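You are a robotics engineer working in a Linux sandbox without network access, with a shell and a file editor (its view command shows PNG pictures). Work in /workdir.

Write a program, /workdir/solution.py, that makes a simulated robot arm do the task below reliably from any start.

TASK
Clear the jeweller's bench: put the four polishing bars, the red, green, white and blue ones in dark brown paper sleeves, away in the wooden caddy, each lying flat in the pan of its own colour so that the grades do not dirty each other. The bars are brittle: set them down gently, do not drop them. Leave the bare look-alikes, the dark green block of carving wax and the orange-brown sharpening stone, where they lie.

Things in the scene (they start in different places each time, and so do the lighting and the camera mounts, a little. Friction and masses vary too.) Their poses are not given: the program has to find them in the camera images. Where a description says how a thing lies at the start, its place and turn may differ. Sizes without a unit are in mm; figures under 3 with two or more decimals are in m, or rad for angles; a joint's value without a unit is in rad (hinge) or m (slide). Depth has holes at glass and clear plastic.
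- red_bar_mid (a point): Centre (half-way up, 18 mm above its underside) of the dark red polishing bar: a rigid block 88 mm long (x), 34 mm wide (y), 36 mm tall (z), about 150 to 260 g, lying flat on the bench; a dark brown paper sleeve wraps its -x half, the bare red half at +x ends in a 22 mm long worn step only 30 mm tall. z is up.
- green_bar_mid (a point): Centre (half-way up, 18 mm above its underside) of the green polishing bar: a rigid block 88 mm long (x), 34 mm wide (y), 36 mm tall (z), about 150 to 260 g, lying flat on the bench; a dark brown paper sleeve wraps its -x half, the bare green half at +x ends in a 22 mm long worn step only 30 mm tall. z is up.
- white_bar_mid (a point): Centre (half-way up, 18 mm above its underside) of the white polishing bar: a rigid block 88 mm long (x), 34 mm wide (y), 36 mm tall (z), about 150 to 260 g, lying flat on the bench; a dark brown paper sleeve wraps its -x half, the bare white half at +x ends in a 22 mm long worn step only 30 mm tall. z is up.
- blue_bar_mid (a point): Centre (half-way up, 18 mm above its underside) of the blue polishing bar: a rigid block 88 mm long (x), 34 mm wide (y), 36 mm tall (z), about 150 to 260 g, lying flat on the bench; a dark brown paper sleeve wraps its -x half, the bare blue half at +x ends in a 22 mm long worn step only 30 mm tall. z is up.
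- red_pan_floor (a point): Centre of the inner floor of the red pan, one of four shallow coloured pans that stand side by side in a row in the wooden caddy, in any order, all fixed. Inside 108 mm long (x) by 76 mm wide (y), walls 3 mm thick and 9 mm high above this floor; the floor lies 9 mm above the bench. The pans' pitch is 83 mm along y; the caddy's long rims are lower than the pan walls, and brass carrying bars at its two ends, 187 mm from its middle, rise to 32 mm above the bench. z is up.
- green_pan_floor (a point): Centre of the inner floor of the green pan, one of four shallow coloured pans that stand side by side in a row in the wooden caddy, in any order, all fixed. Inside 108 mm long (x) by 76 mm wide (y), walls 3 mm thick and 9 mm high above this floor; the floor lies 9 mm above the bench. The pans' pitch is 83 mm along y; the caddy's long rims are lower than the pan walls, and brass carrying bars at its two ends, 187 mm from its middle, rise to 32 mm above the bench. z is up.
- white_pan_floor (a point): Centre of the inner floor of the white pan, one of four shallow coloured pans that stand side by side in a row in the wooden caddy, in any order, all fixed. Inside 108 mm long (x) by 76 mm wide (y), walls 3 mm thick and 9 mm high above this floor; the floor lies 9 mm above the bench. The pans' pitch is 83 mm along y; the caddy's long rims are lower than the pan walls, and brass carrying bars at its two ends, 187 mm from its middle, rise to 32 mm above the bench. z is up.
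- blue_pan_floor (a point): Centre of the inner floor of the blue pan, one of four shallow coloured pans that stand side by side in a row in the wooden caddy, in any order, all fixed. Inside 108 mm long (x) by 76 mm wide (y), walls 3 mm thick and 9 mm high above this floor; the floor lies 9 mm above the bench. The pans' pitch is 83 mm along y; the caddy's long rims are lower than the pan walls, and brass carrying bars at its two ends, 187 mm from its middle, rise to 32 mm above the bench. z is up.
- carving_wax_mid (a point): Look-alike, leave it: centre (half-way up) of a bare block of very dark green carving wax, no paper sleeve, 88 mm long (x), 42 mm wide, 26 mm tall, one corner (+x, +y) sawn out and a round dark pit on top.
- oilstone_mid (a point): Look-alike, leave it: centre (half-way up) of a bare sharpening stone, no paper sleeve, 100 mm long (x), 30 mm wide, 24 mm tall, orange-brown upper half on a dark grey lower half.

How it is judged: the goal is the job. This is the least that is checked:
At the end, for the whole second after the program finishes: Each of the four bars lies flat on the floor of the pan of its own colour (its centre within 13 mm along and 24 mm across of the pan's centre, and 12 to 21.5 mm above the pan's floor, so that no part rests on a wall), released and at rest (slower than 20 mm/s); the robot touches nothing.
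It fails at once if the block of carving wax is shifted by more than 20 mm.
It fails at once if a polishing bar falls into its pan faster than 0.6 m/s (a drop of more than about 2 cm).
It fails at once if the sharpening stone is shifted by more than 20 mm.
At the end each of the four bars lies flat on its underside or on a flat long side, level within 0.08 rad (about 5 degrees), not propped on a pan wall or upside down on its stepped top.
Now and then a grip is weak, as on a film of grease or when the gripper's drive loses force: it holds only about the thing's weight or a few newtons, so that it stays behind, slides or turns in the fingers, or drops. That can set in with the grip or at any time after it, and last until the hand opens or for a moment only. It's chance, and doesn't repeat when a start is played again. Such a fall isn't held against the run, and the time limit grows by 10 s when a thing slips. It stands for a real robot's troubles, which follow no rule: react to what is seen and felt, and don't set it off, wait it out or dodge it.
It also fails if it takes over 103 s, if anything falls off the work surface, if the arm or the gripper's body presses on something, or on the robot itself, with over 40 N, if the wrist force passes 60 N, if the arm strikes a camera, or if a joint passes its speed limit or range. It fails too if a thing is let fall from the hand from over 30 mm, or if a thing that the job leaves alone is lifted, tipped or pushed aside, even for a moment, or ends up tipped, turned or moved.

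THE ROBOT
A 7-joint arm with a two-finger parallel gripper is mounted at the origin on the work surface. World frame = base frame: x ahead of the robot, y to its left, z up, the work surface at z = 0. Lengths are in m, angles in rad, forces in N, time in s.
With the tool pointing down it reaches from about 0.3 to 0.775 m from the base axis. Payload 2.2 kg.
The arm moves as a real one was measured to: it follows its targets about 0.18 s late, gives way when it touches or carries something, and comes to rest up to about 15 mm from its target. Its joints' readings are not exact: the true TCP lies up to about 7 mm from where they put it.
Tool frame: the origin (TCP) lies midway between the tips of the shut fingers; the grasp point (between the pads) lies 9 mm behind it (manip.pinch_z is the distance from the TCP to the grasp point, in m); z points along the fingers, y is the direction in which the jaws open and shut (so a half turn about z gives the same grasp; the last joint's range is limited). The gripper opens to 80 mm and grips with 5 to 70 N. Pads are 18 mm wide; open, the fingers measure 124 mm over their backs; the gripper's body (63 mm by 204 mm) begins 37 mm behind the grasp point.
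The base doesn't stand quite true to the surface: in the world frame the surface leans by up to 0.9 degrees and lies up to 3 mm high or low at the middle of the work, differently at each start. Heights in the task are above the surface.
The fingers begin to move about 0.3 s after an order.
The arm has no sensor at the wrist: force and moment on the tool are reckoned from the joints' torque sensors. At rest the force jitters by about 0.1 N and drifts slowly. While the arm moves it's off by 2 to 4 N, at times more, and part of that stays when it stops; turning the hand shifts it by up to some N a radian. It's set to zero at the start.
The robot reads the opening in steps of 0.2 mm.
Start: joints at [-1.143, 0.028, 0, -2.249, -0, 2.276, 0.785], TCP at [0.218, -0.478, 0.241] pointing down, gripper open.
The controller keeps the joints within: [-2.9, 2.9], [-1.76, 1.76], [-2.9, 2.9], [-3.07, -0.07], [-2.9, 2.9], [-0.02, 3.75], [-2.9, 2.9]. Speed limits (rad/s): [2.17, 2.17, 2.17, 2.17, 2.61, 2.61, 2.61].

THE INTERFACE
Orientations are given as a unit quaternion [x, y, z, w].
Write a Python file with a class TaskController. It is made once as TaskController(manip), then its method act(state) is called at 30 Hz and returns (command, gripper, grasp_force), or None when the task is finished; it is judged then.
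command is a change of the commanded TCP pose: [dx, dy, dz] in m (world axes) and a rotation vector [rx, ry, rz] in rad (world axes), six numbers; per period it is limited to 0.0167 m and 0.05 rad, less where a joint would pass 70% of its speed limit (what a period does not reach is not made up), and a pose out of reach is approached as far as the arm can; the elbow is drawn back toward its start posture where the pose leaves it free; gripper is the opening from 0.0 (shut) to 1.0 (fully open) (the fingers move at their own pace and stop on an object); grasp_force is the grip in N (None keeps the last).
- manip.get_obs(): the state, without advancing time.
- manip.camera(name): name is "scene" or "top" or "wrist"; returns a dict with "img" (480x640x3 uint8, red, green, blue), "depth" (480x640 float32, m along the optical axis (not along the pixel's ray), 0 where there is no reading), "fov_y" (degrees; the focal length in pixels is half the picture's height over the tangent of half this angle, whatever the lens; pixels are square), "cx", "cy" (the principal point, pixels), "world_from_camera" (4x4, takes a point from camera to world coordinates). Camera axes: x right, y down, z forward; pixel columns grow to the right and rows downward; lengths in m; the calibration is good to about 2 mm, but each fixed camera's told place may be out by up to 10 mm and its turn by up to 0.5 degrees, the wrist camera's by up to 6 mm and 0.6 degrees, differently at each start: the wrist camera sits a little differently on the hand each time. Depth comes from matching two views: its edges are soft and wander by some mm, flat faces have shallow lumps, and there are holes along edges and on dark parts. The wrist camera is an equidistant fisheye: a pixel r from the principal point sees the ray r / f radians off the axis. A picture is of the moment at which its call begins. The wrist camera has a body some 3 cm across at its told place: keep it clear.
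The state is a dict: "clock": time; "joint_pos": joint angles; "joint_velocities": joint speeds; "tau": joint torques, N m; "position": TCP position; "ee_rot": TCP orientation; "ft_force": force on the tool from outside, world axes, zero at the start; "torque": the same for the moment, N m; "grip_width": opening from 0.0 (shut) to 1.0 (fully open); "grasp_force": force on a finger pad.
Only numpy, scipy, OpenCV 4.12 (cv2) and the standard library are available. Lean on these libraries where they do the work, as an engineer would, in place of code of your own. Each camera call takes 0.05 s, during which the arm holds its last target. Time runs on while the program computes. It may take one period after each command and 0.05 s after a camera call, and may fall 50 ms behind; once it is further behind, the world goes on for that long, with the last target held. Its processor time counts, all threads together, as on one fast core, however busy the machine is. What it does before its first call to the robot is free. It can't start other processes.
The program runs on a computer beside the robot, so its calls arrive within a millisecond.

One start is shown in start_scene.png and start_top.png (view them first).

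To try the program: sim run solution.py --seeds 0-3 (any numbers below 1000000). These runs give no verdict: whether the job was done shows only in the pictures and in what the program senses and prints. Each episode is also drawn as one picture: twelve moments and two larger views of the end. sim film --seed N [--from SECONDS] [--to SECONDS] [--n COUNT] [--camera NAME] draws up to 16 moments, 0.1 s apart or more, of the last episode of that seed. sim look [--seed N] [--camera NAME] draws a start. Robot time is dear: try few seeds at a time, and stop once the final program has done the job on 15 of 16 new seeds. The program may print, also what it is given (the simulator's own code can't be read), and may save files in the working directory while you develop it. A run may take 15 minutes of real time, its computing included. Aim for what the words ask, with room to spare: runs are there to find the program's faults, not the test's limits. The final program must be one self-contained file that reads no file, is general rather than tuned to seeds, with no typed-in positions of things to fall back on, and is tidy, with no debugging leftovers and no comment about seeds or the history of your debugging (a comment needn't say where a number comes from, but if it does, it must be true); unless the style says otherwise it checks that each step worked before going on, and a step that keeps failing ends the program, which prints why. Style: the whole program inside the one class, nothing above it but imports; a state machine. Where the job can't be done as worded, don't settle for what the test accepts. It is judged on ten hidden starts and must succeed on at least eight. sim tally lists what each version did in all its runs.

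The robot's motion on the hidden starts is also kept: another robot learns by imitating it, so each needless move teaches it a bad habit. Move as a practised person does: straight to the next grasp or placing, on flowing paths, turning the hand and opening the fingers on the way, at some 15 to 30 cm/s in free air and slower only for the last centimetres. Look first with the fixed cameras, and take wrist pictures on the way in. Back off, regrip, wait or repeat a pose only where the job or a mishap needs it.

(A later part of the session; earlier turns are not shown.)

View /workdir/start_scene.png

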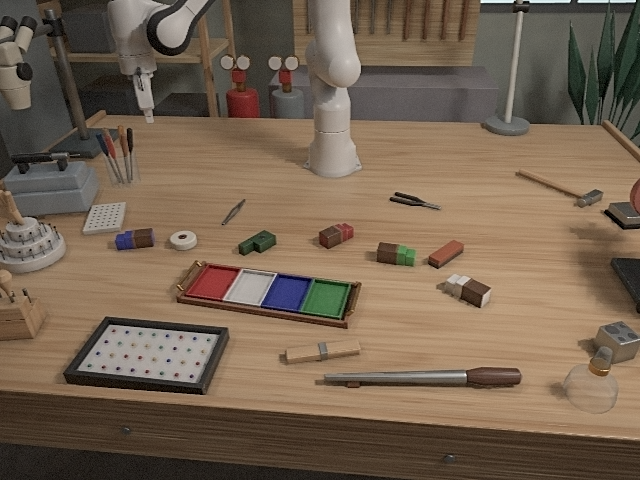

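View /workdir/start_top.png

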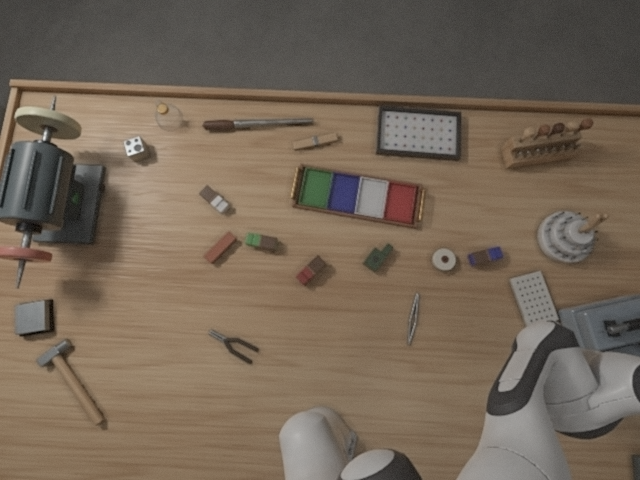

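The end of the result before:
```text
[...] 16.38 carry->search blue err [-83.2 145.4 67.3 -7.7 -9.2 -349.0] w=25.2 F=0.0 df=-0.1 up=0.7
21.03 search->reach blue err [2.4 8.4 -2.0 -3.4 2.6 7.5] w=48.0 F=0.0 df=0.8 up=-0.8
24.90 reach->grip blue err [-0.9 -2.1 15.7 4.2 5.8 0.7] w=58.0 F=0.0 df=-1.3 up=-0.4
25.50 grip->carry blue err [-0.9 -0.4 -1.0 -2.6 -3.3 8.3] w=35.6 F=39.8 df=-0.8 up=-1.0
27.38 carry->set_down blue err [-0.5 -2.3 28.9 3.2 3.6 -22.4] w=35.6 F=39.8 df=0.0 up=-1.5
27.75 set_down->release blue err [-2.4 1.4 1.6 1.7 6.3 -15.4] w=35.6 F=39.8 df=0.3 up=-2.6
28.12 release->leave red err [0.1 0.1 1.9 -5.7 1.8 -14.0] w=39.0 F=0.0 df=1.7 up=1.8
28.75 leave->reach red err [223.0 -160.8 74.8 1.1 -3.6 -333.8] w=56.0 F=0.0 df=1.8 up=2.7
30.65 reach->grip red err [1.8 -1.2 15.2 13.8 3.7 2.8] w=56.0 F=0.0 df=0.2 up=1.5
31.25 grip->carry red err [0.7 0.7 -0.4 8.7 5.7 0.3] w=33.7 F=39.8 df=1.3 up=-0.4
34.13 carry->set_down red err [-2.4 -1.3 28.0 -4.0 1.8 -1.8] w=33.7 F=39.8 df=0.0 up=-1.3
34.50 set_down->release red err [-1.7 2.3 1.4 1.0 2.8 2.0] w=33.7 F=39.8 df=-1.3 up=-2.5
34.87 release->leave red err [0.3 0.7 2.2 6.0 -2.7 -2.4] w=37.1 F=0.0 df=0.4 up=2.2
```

```bash
cd /workdir; md5sum solution.py; (sim run solution.py --seeds 500-503; sim run solution.py --seeds 504-507) | tee f1.txt
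```

```text
1412f07cd6b0906ed004393971c430a5  solution.py
seed 500: ran (28.0 s)
  peaks (forces smoothed over 0.04 s; joint_speed as a share of its limit): {'wrist_N': 9.47, 'joint_speed': 0.48}
  printed:
    All four bars lie in their pans.
seed 501: ran (27.72 s)
  peaks (forces smoothed over 0.04 s; joint_speed as a share of its limit): {'wrist_N': 6.8, 'joint_speed': 0.4}
  printed:
    All four bars lie in their pans.
seed 502: ran (26.87 s)
  peaks (forces smoothed over 0.04 s; joint_speed as a share of its limit): {'wrist_N': 4.82, 'joint_speed': 0.49}
  printed:
    All four bars lie in their pans.
seed 503: ran (28.33 s)
  peaks (forces smoothed over 0.04 s; joint_speed as a share of its limit): {'wrist_N': 4.92, 'joint_speed': 0.48}
  printed:
    All four bars lie in their pans.
seed 500 drawn, picture: /workdir/pics/film_76_500.png
seed 501 drawn, picture: /workdir/pics/film_76_501.png
seed 502 drawn, picture: /workdir/pics/film_76_502.png
seed 503 drawn, picture: /workdir/pics/film_76_503.png
4 run
seed 504: ran (28.03 s)
  peaks (forces smoothed over 0.04 s; joint_speed as a share of its limit): {'wrist_N': 5.11, 'joint_speed': 0.52}
  printed:
    All four bars lie in their pans.
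seed 505: ran (28.02 s)
  peaks (forces smoothed over 0.04 s; joint_speed as a share of its limit): {'wrist_N': 5.46, 'joint_speed': 0.41}
  printed:
    All four bars lie in their pans.
seed 506: ran (29.63 s)
  peaks (forces smoothed over 0.04 s; joint_speed as a share of its limit): {'wrist_N': 6.58, 'joint_speed': 0.57}
  printed:
    9.3 s: the green bar slipped out.
    All four bars lie in their pans.
seed 507: ran (27.4 s)
  peaks (forces smoothed over 0.04 s; joint_speed as a share of its limit): {'wrist_N': 4.15, 'joint_speed': 0.4}
  printed:
    All four bars lie in their pans.
seed 504 drawn, picture: /workdir/pics/film_80_504.png
seed 505 drawn, picture: /workdir/pics/film_80_505.png
seed 506 drawn, picture: /workdir/pics/film_80_506.png
seed 507 drawn, picture: /workdir/pics/film_80_507.png
4 run
```

```bash
cd /workdir; (sim run solution.py --seeds 508-511; sim run solution.py --seeds 512-515) | tee f2.txt | grep -v drawn; python3 - <<'E'
import cv2,glob,numpy as np
F=[glob.glob(f'pics/film_*_{s}.png')[0] for s in range(500,516)]; I=[cv2.imread(f) for f in F]
W=[cv2.putText(cv2.resize(i[675:,:600],(480,360),interpolation=cv2.INTER_AREA),str(500+k),(400,340),0,.8,(0,0,255),2) for k,i in enumerate(I)]
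cv2.imwrite('m0.png',np.vstack([np.hstack(W[r*4:r*4+4]) for r in range(4)]))
c=lambda i,r,k:cv2.resize(i[r*225+80:r*225+170,k*300+40:k*300+260],None,fx=2.15,fy=2.15,interpolation=cv2.INTER_CUBIC)
S=[np.hstack([c(i,0,0),c(i,2,3)]) for i in I]
cv2.imwrite('m1.png',np.vstack([np.hstack(S[r*2:r*2+2]) for r in range(8)]))
E
```

View /workdir/m0.png

View /workdir/m1.png

```text
seed 508: ran (27.45 s)
  peaks (forces smoothed over 0.04 s; joint_speed as a share of its limit): {'wrist_N': 3.89, 'joint_speed': 0.53}
  printed:
    All four bars lie in their pans.
seed 509: ran (25.53 s)
  peaks (forces smoothed over 0.04 s; joint_speed as a share of its limit): {'wrist_N': 3.99, 'joint_speed': 0.49}
  printed:
    All four bars lie in their pans.
seed 510: ran (27.57 s)
  peaks (forces smoothed over 0.04 s; joint_speed as a share of its limit): {'wrist_N': 5.01, 'joint_speed': 0.52}
  printed:
    All four bars lie in their pans.
seed 511: ran (25.52 s)
  peaks (forces smoothed over 0.04 s; joint_speed as a share of its limit): {'wrist_N': 5.88, 'joint_speed': 0.49}
  printed:
    All four bars lie in their pans.
4 run
seed 512: ran (33.93 s)
  peaks (forces smoothed over 0.04 s; joint_speed as a share of its limit): {'wrist_N': 5.73, 'joint_speed': 0.48}
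  printed:
    3.6 s: the red bar slipped out.
    26.1 s: the blue bar slipped out.
    All four bars lie in their pans.
seed 513: ran (27.08 s)
  peaks (forces smoothed over 0.04 s; joint_speed as a share of its limit): {'wrist_N': 4.09, 'joint_speed': 0.59}
  printed:
    All four bars lie in their pans.
seed 514: ran (28.43 s)
  peaks (forces smoothed over 0.04 s; joint_speed as a share of its limit): {'wrist_N': 5.5, 'joint_speed': 0.41}
  printed:
    All four bars lie in their pans.
seed 515: ran (29.35 s)
  peaks (forces smoothed over 0.04 s; joint_speed as a share of its limit): {'wrist_N': 3.85, 'joint_speed': 0.52}
  printed:
    16.0 s: the red bar slipped out.
    All four bars lie in their pans.
4 run
```

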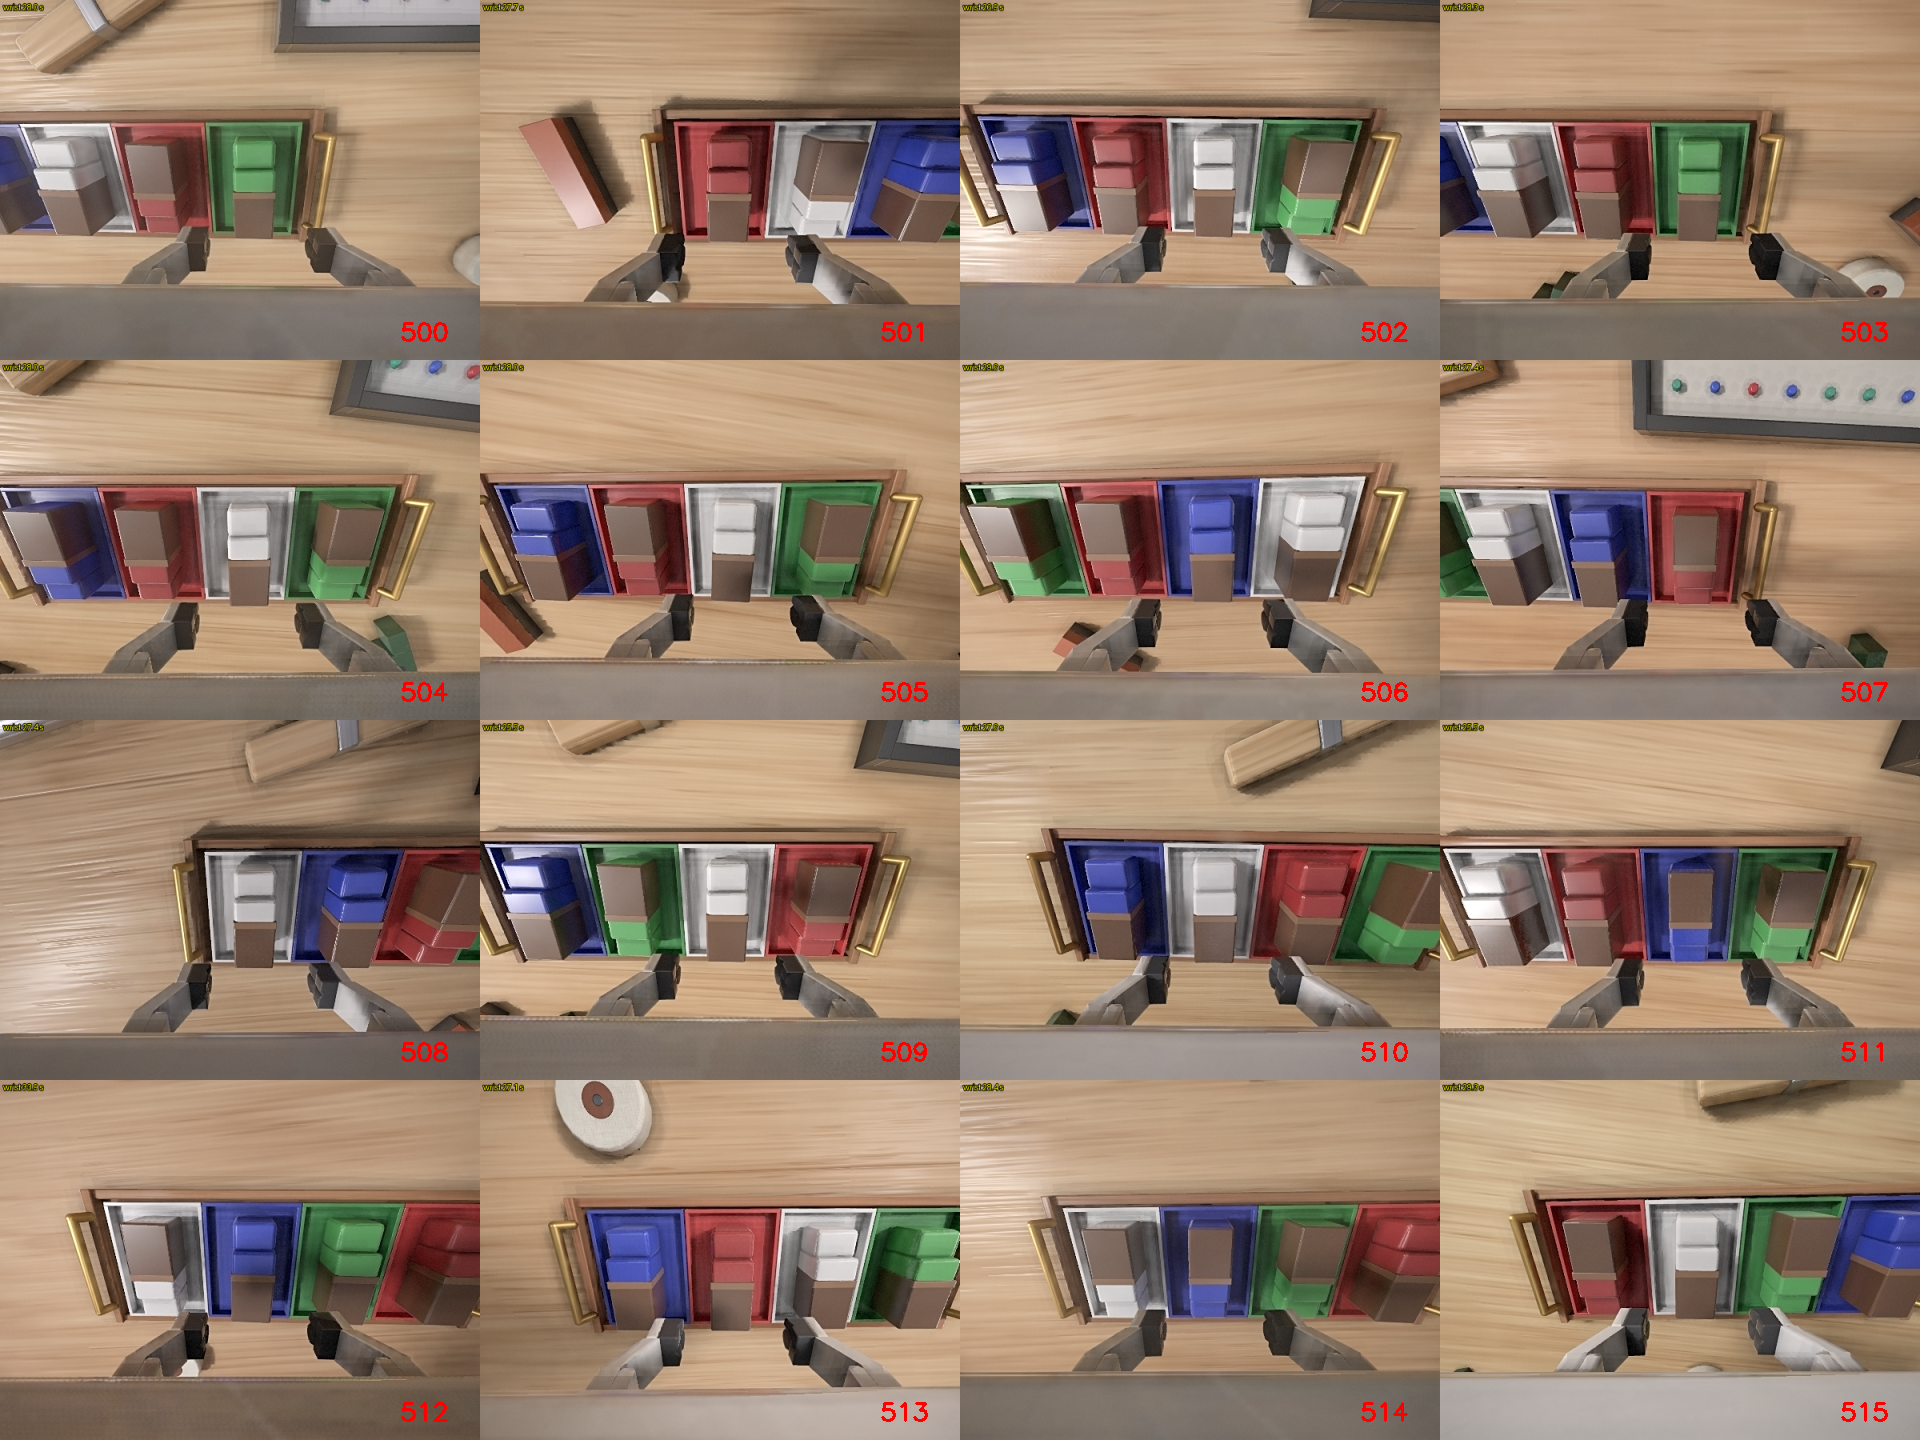

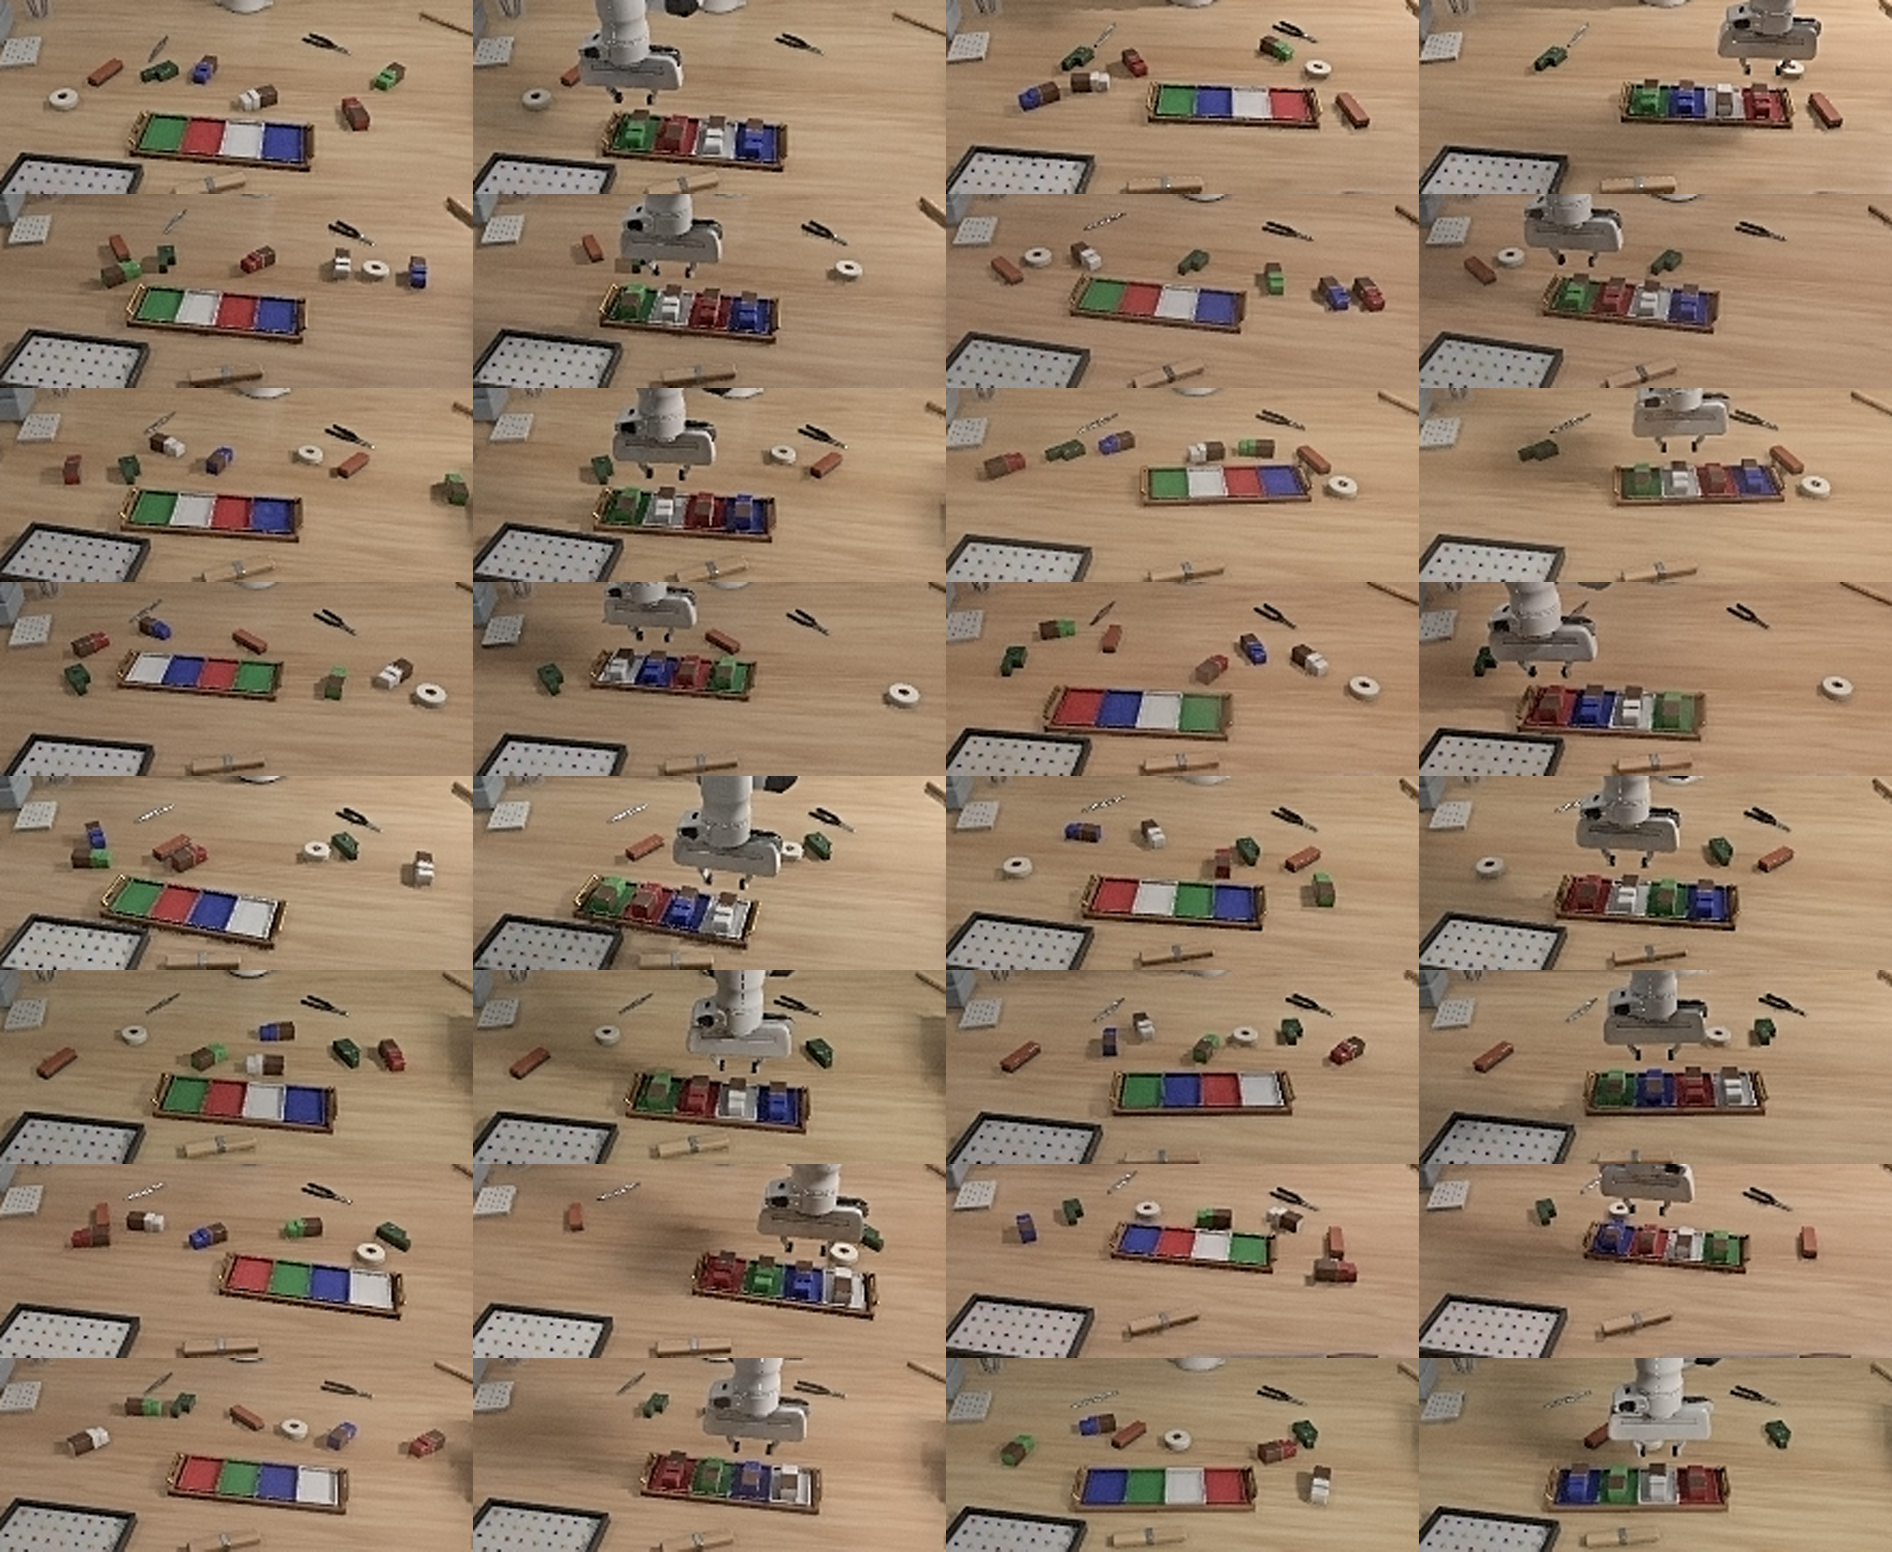

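```bash
cd /workdir; P=(); for a in "506 8.7 10.1" "512 3.0 4.4" "512 25.5 26.9" "515 15.4 16.8"; do set -- $a; P+=($(sim film --seed $1 --from $2 --to $3 --n 4 --camera wrist | awk '{print $2}')); done; python3 -c "
import cv2,sys,numpy as np
cv2.imwrite('d.png',np.vstack([cv2.imread(f) for f in sys.argv[1:]]))" "${P[@]}"; sim tally | tail -25; md5sum solution.py; python3 - <<'E'
import ast
t=ast.parse(open('/workdir/solution.py').read()); print([type(n).__name__ for n in t.body])
src=open('/workdir/solution.py').read(); c=t.body[-1]
names=[n.name for n in c.body if isinstance(n,ast.FunctionDef)]+[x.id for n in c.body if isinstance(n,ast.Assign) for x in ast.walk(n.targets[0]) if isinstance(x,ast.Name)]
print('unused',[n for n in names if 'self.'+n not in src])
E
```

View /workdir/d.png

```text
versions 1-6: 21 runs
version 7, dev.py: 2 runs, on seeds 20-21; peak wrist force 6 N, highest fall 66 mm, largest shift of a thing to be left alone 1 mm
version 8, dev.py: 4 runs, on seeds 22-25; peak wrist force 18 N, highest fall 55 mm, largest shift of a thing to be left alone 0 mm
version 9, dev.py: 2 runs, on seeds 26-27; peak wrist force 8 N, highest fall 0 mm, largest shift of a thing to be left alone 0 mm
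version 10, dev.py: 1 runs, on seeds 27; peak wrist force 6 N, highest fall 0 mm, largest shift of a thing to be left alone 0 mm
version 11, dev.py: 1 runs, on seeds 28; peak wrist force 10 N, highest fall 0 mm, largest shift of a thing to be left alone 0 mm
version 12, dev.py: 1 runs, on seeds 29; peak wrist force 10 N, highest fall 0 mm, largest shift of a thing to be left alone 0 mm
version 13, dev.py: 4 runs, on seeds 30-33; peak wrist force 6 N, highest fall 0 mm, largest shift of a thing to be left alone 0 mm
version 14, dev.py: 30 runs, on seeds 100-129; peak wrist force 0 N, highest fall 0 mm, largest shift of a thing to be left alone 0 mm
version 15, dev.py: 1 runs, on seeds 29; peak wrist force 9 N, highest fall 0 mm, largest shift of a thing to be left alone 0 mm
version 16, dev.py: 4 runs, on seeds 34-37; peak wrist force 16 N, highest fall 59 mm, largest shift of a thing to be left alone 0 mm
version 17, dev.py: 1 runs, on seeds 38; peak wrist force 4 N, highest fall 51 mm, largest shift of a thing to be left alone 0 mm
version 18, solution.py as it stands: 16 runs, on seeds 500-515; peak wrist force 10 N, highest fall 0 mm, largest shift of a thing to be left alone 0 mm
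1412f07cd6b0906ed004393971c430a5  solution.py
['ImportFrom', 'ImportFrom', 'ImportFrom', 'Import', 'Import', 'ImportFrom', 'ImportFrom', 'ClassDef']
unused ['__init__', 'act']
```

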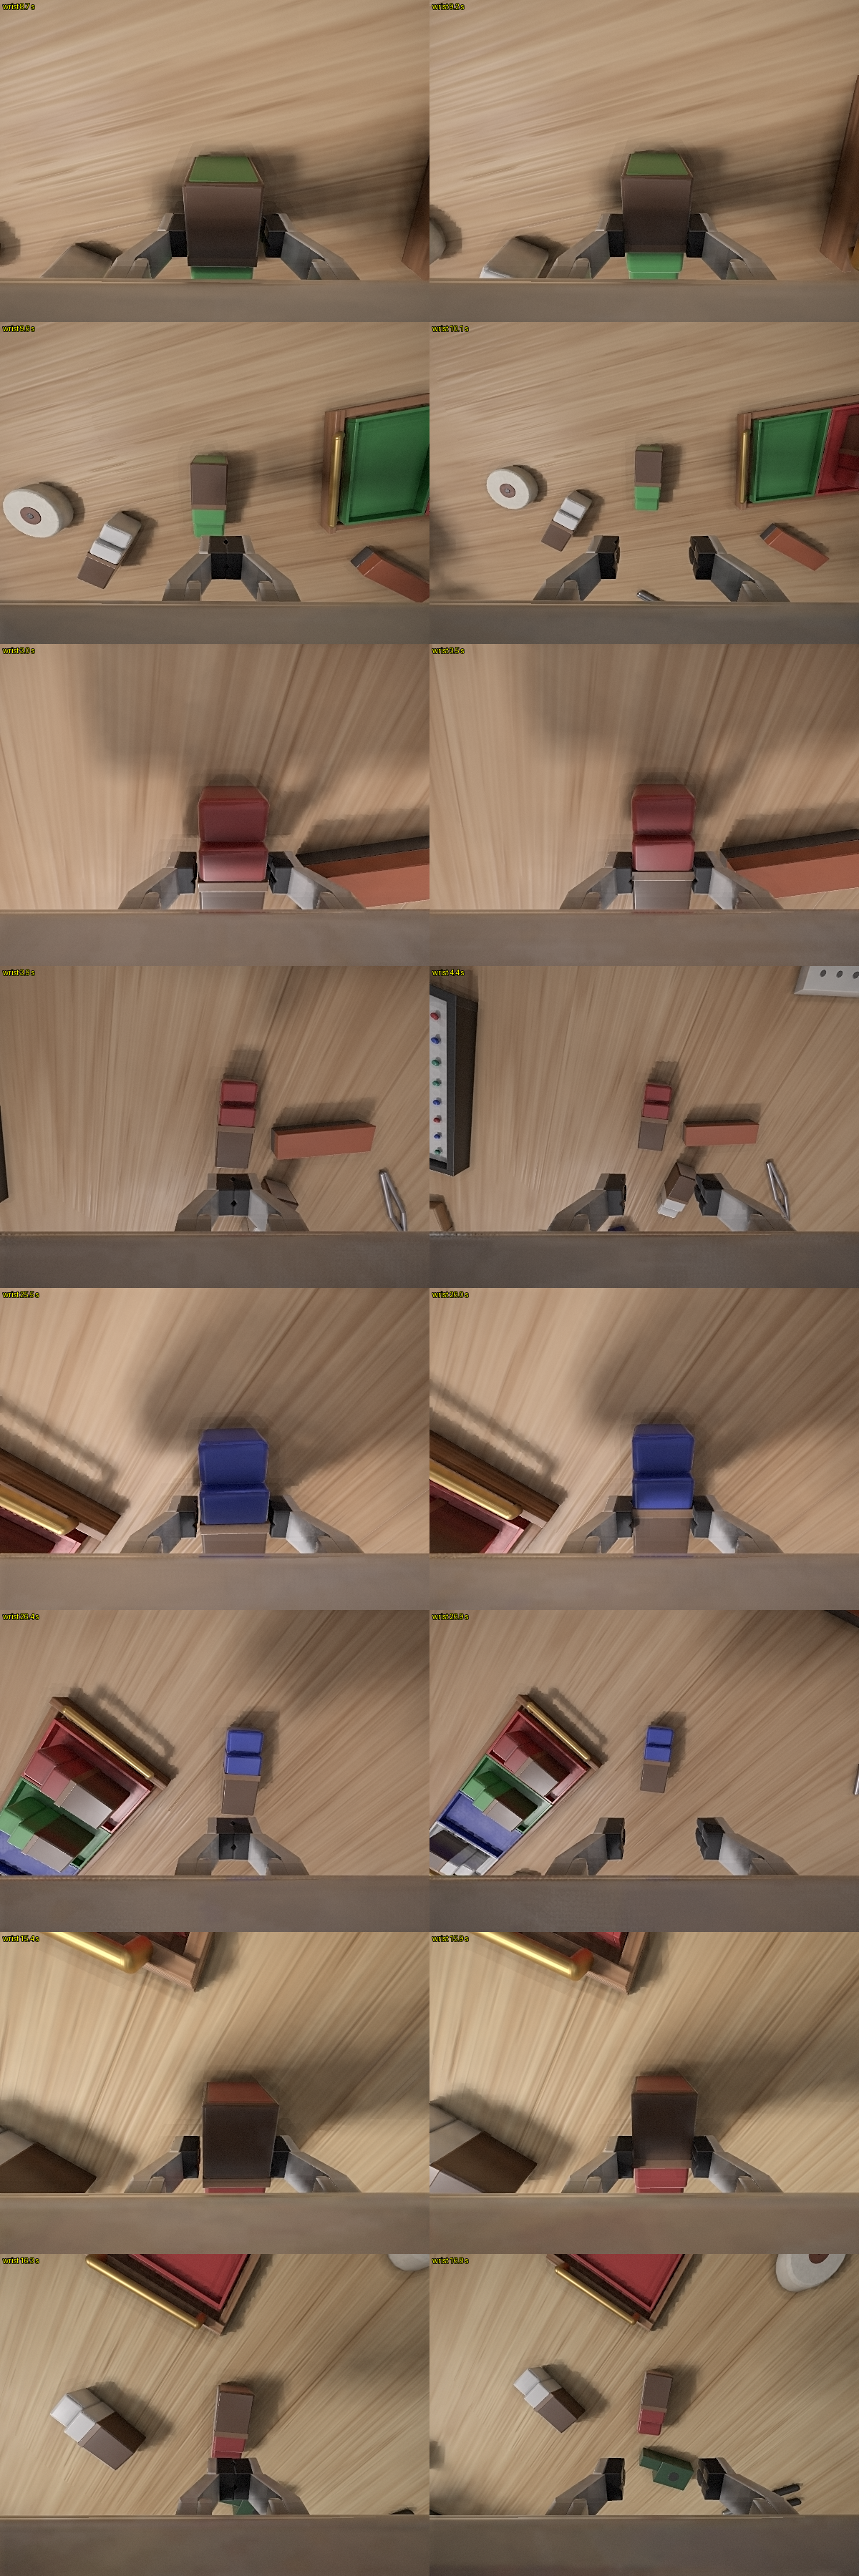

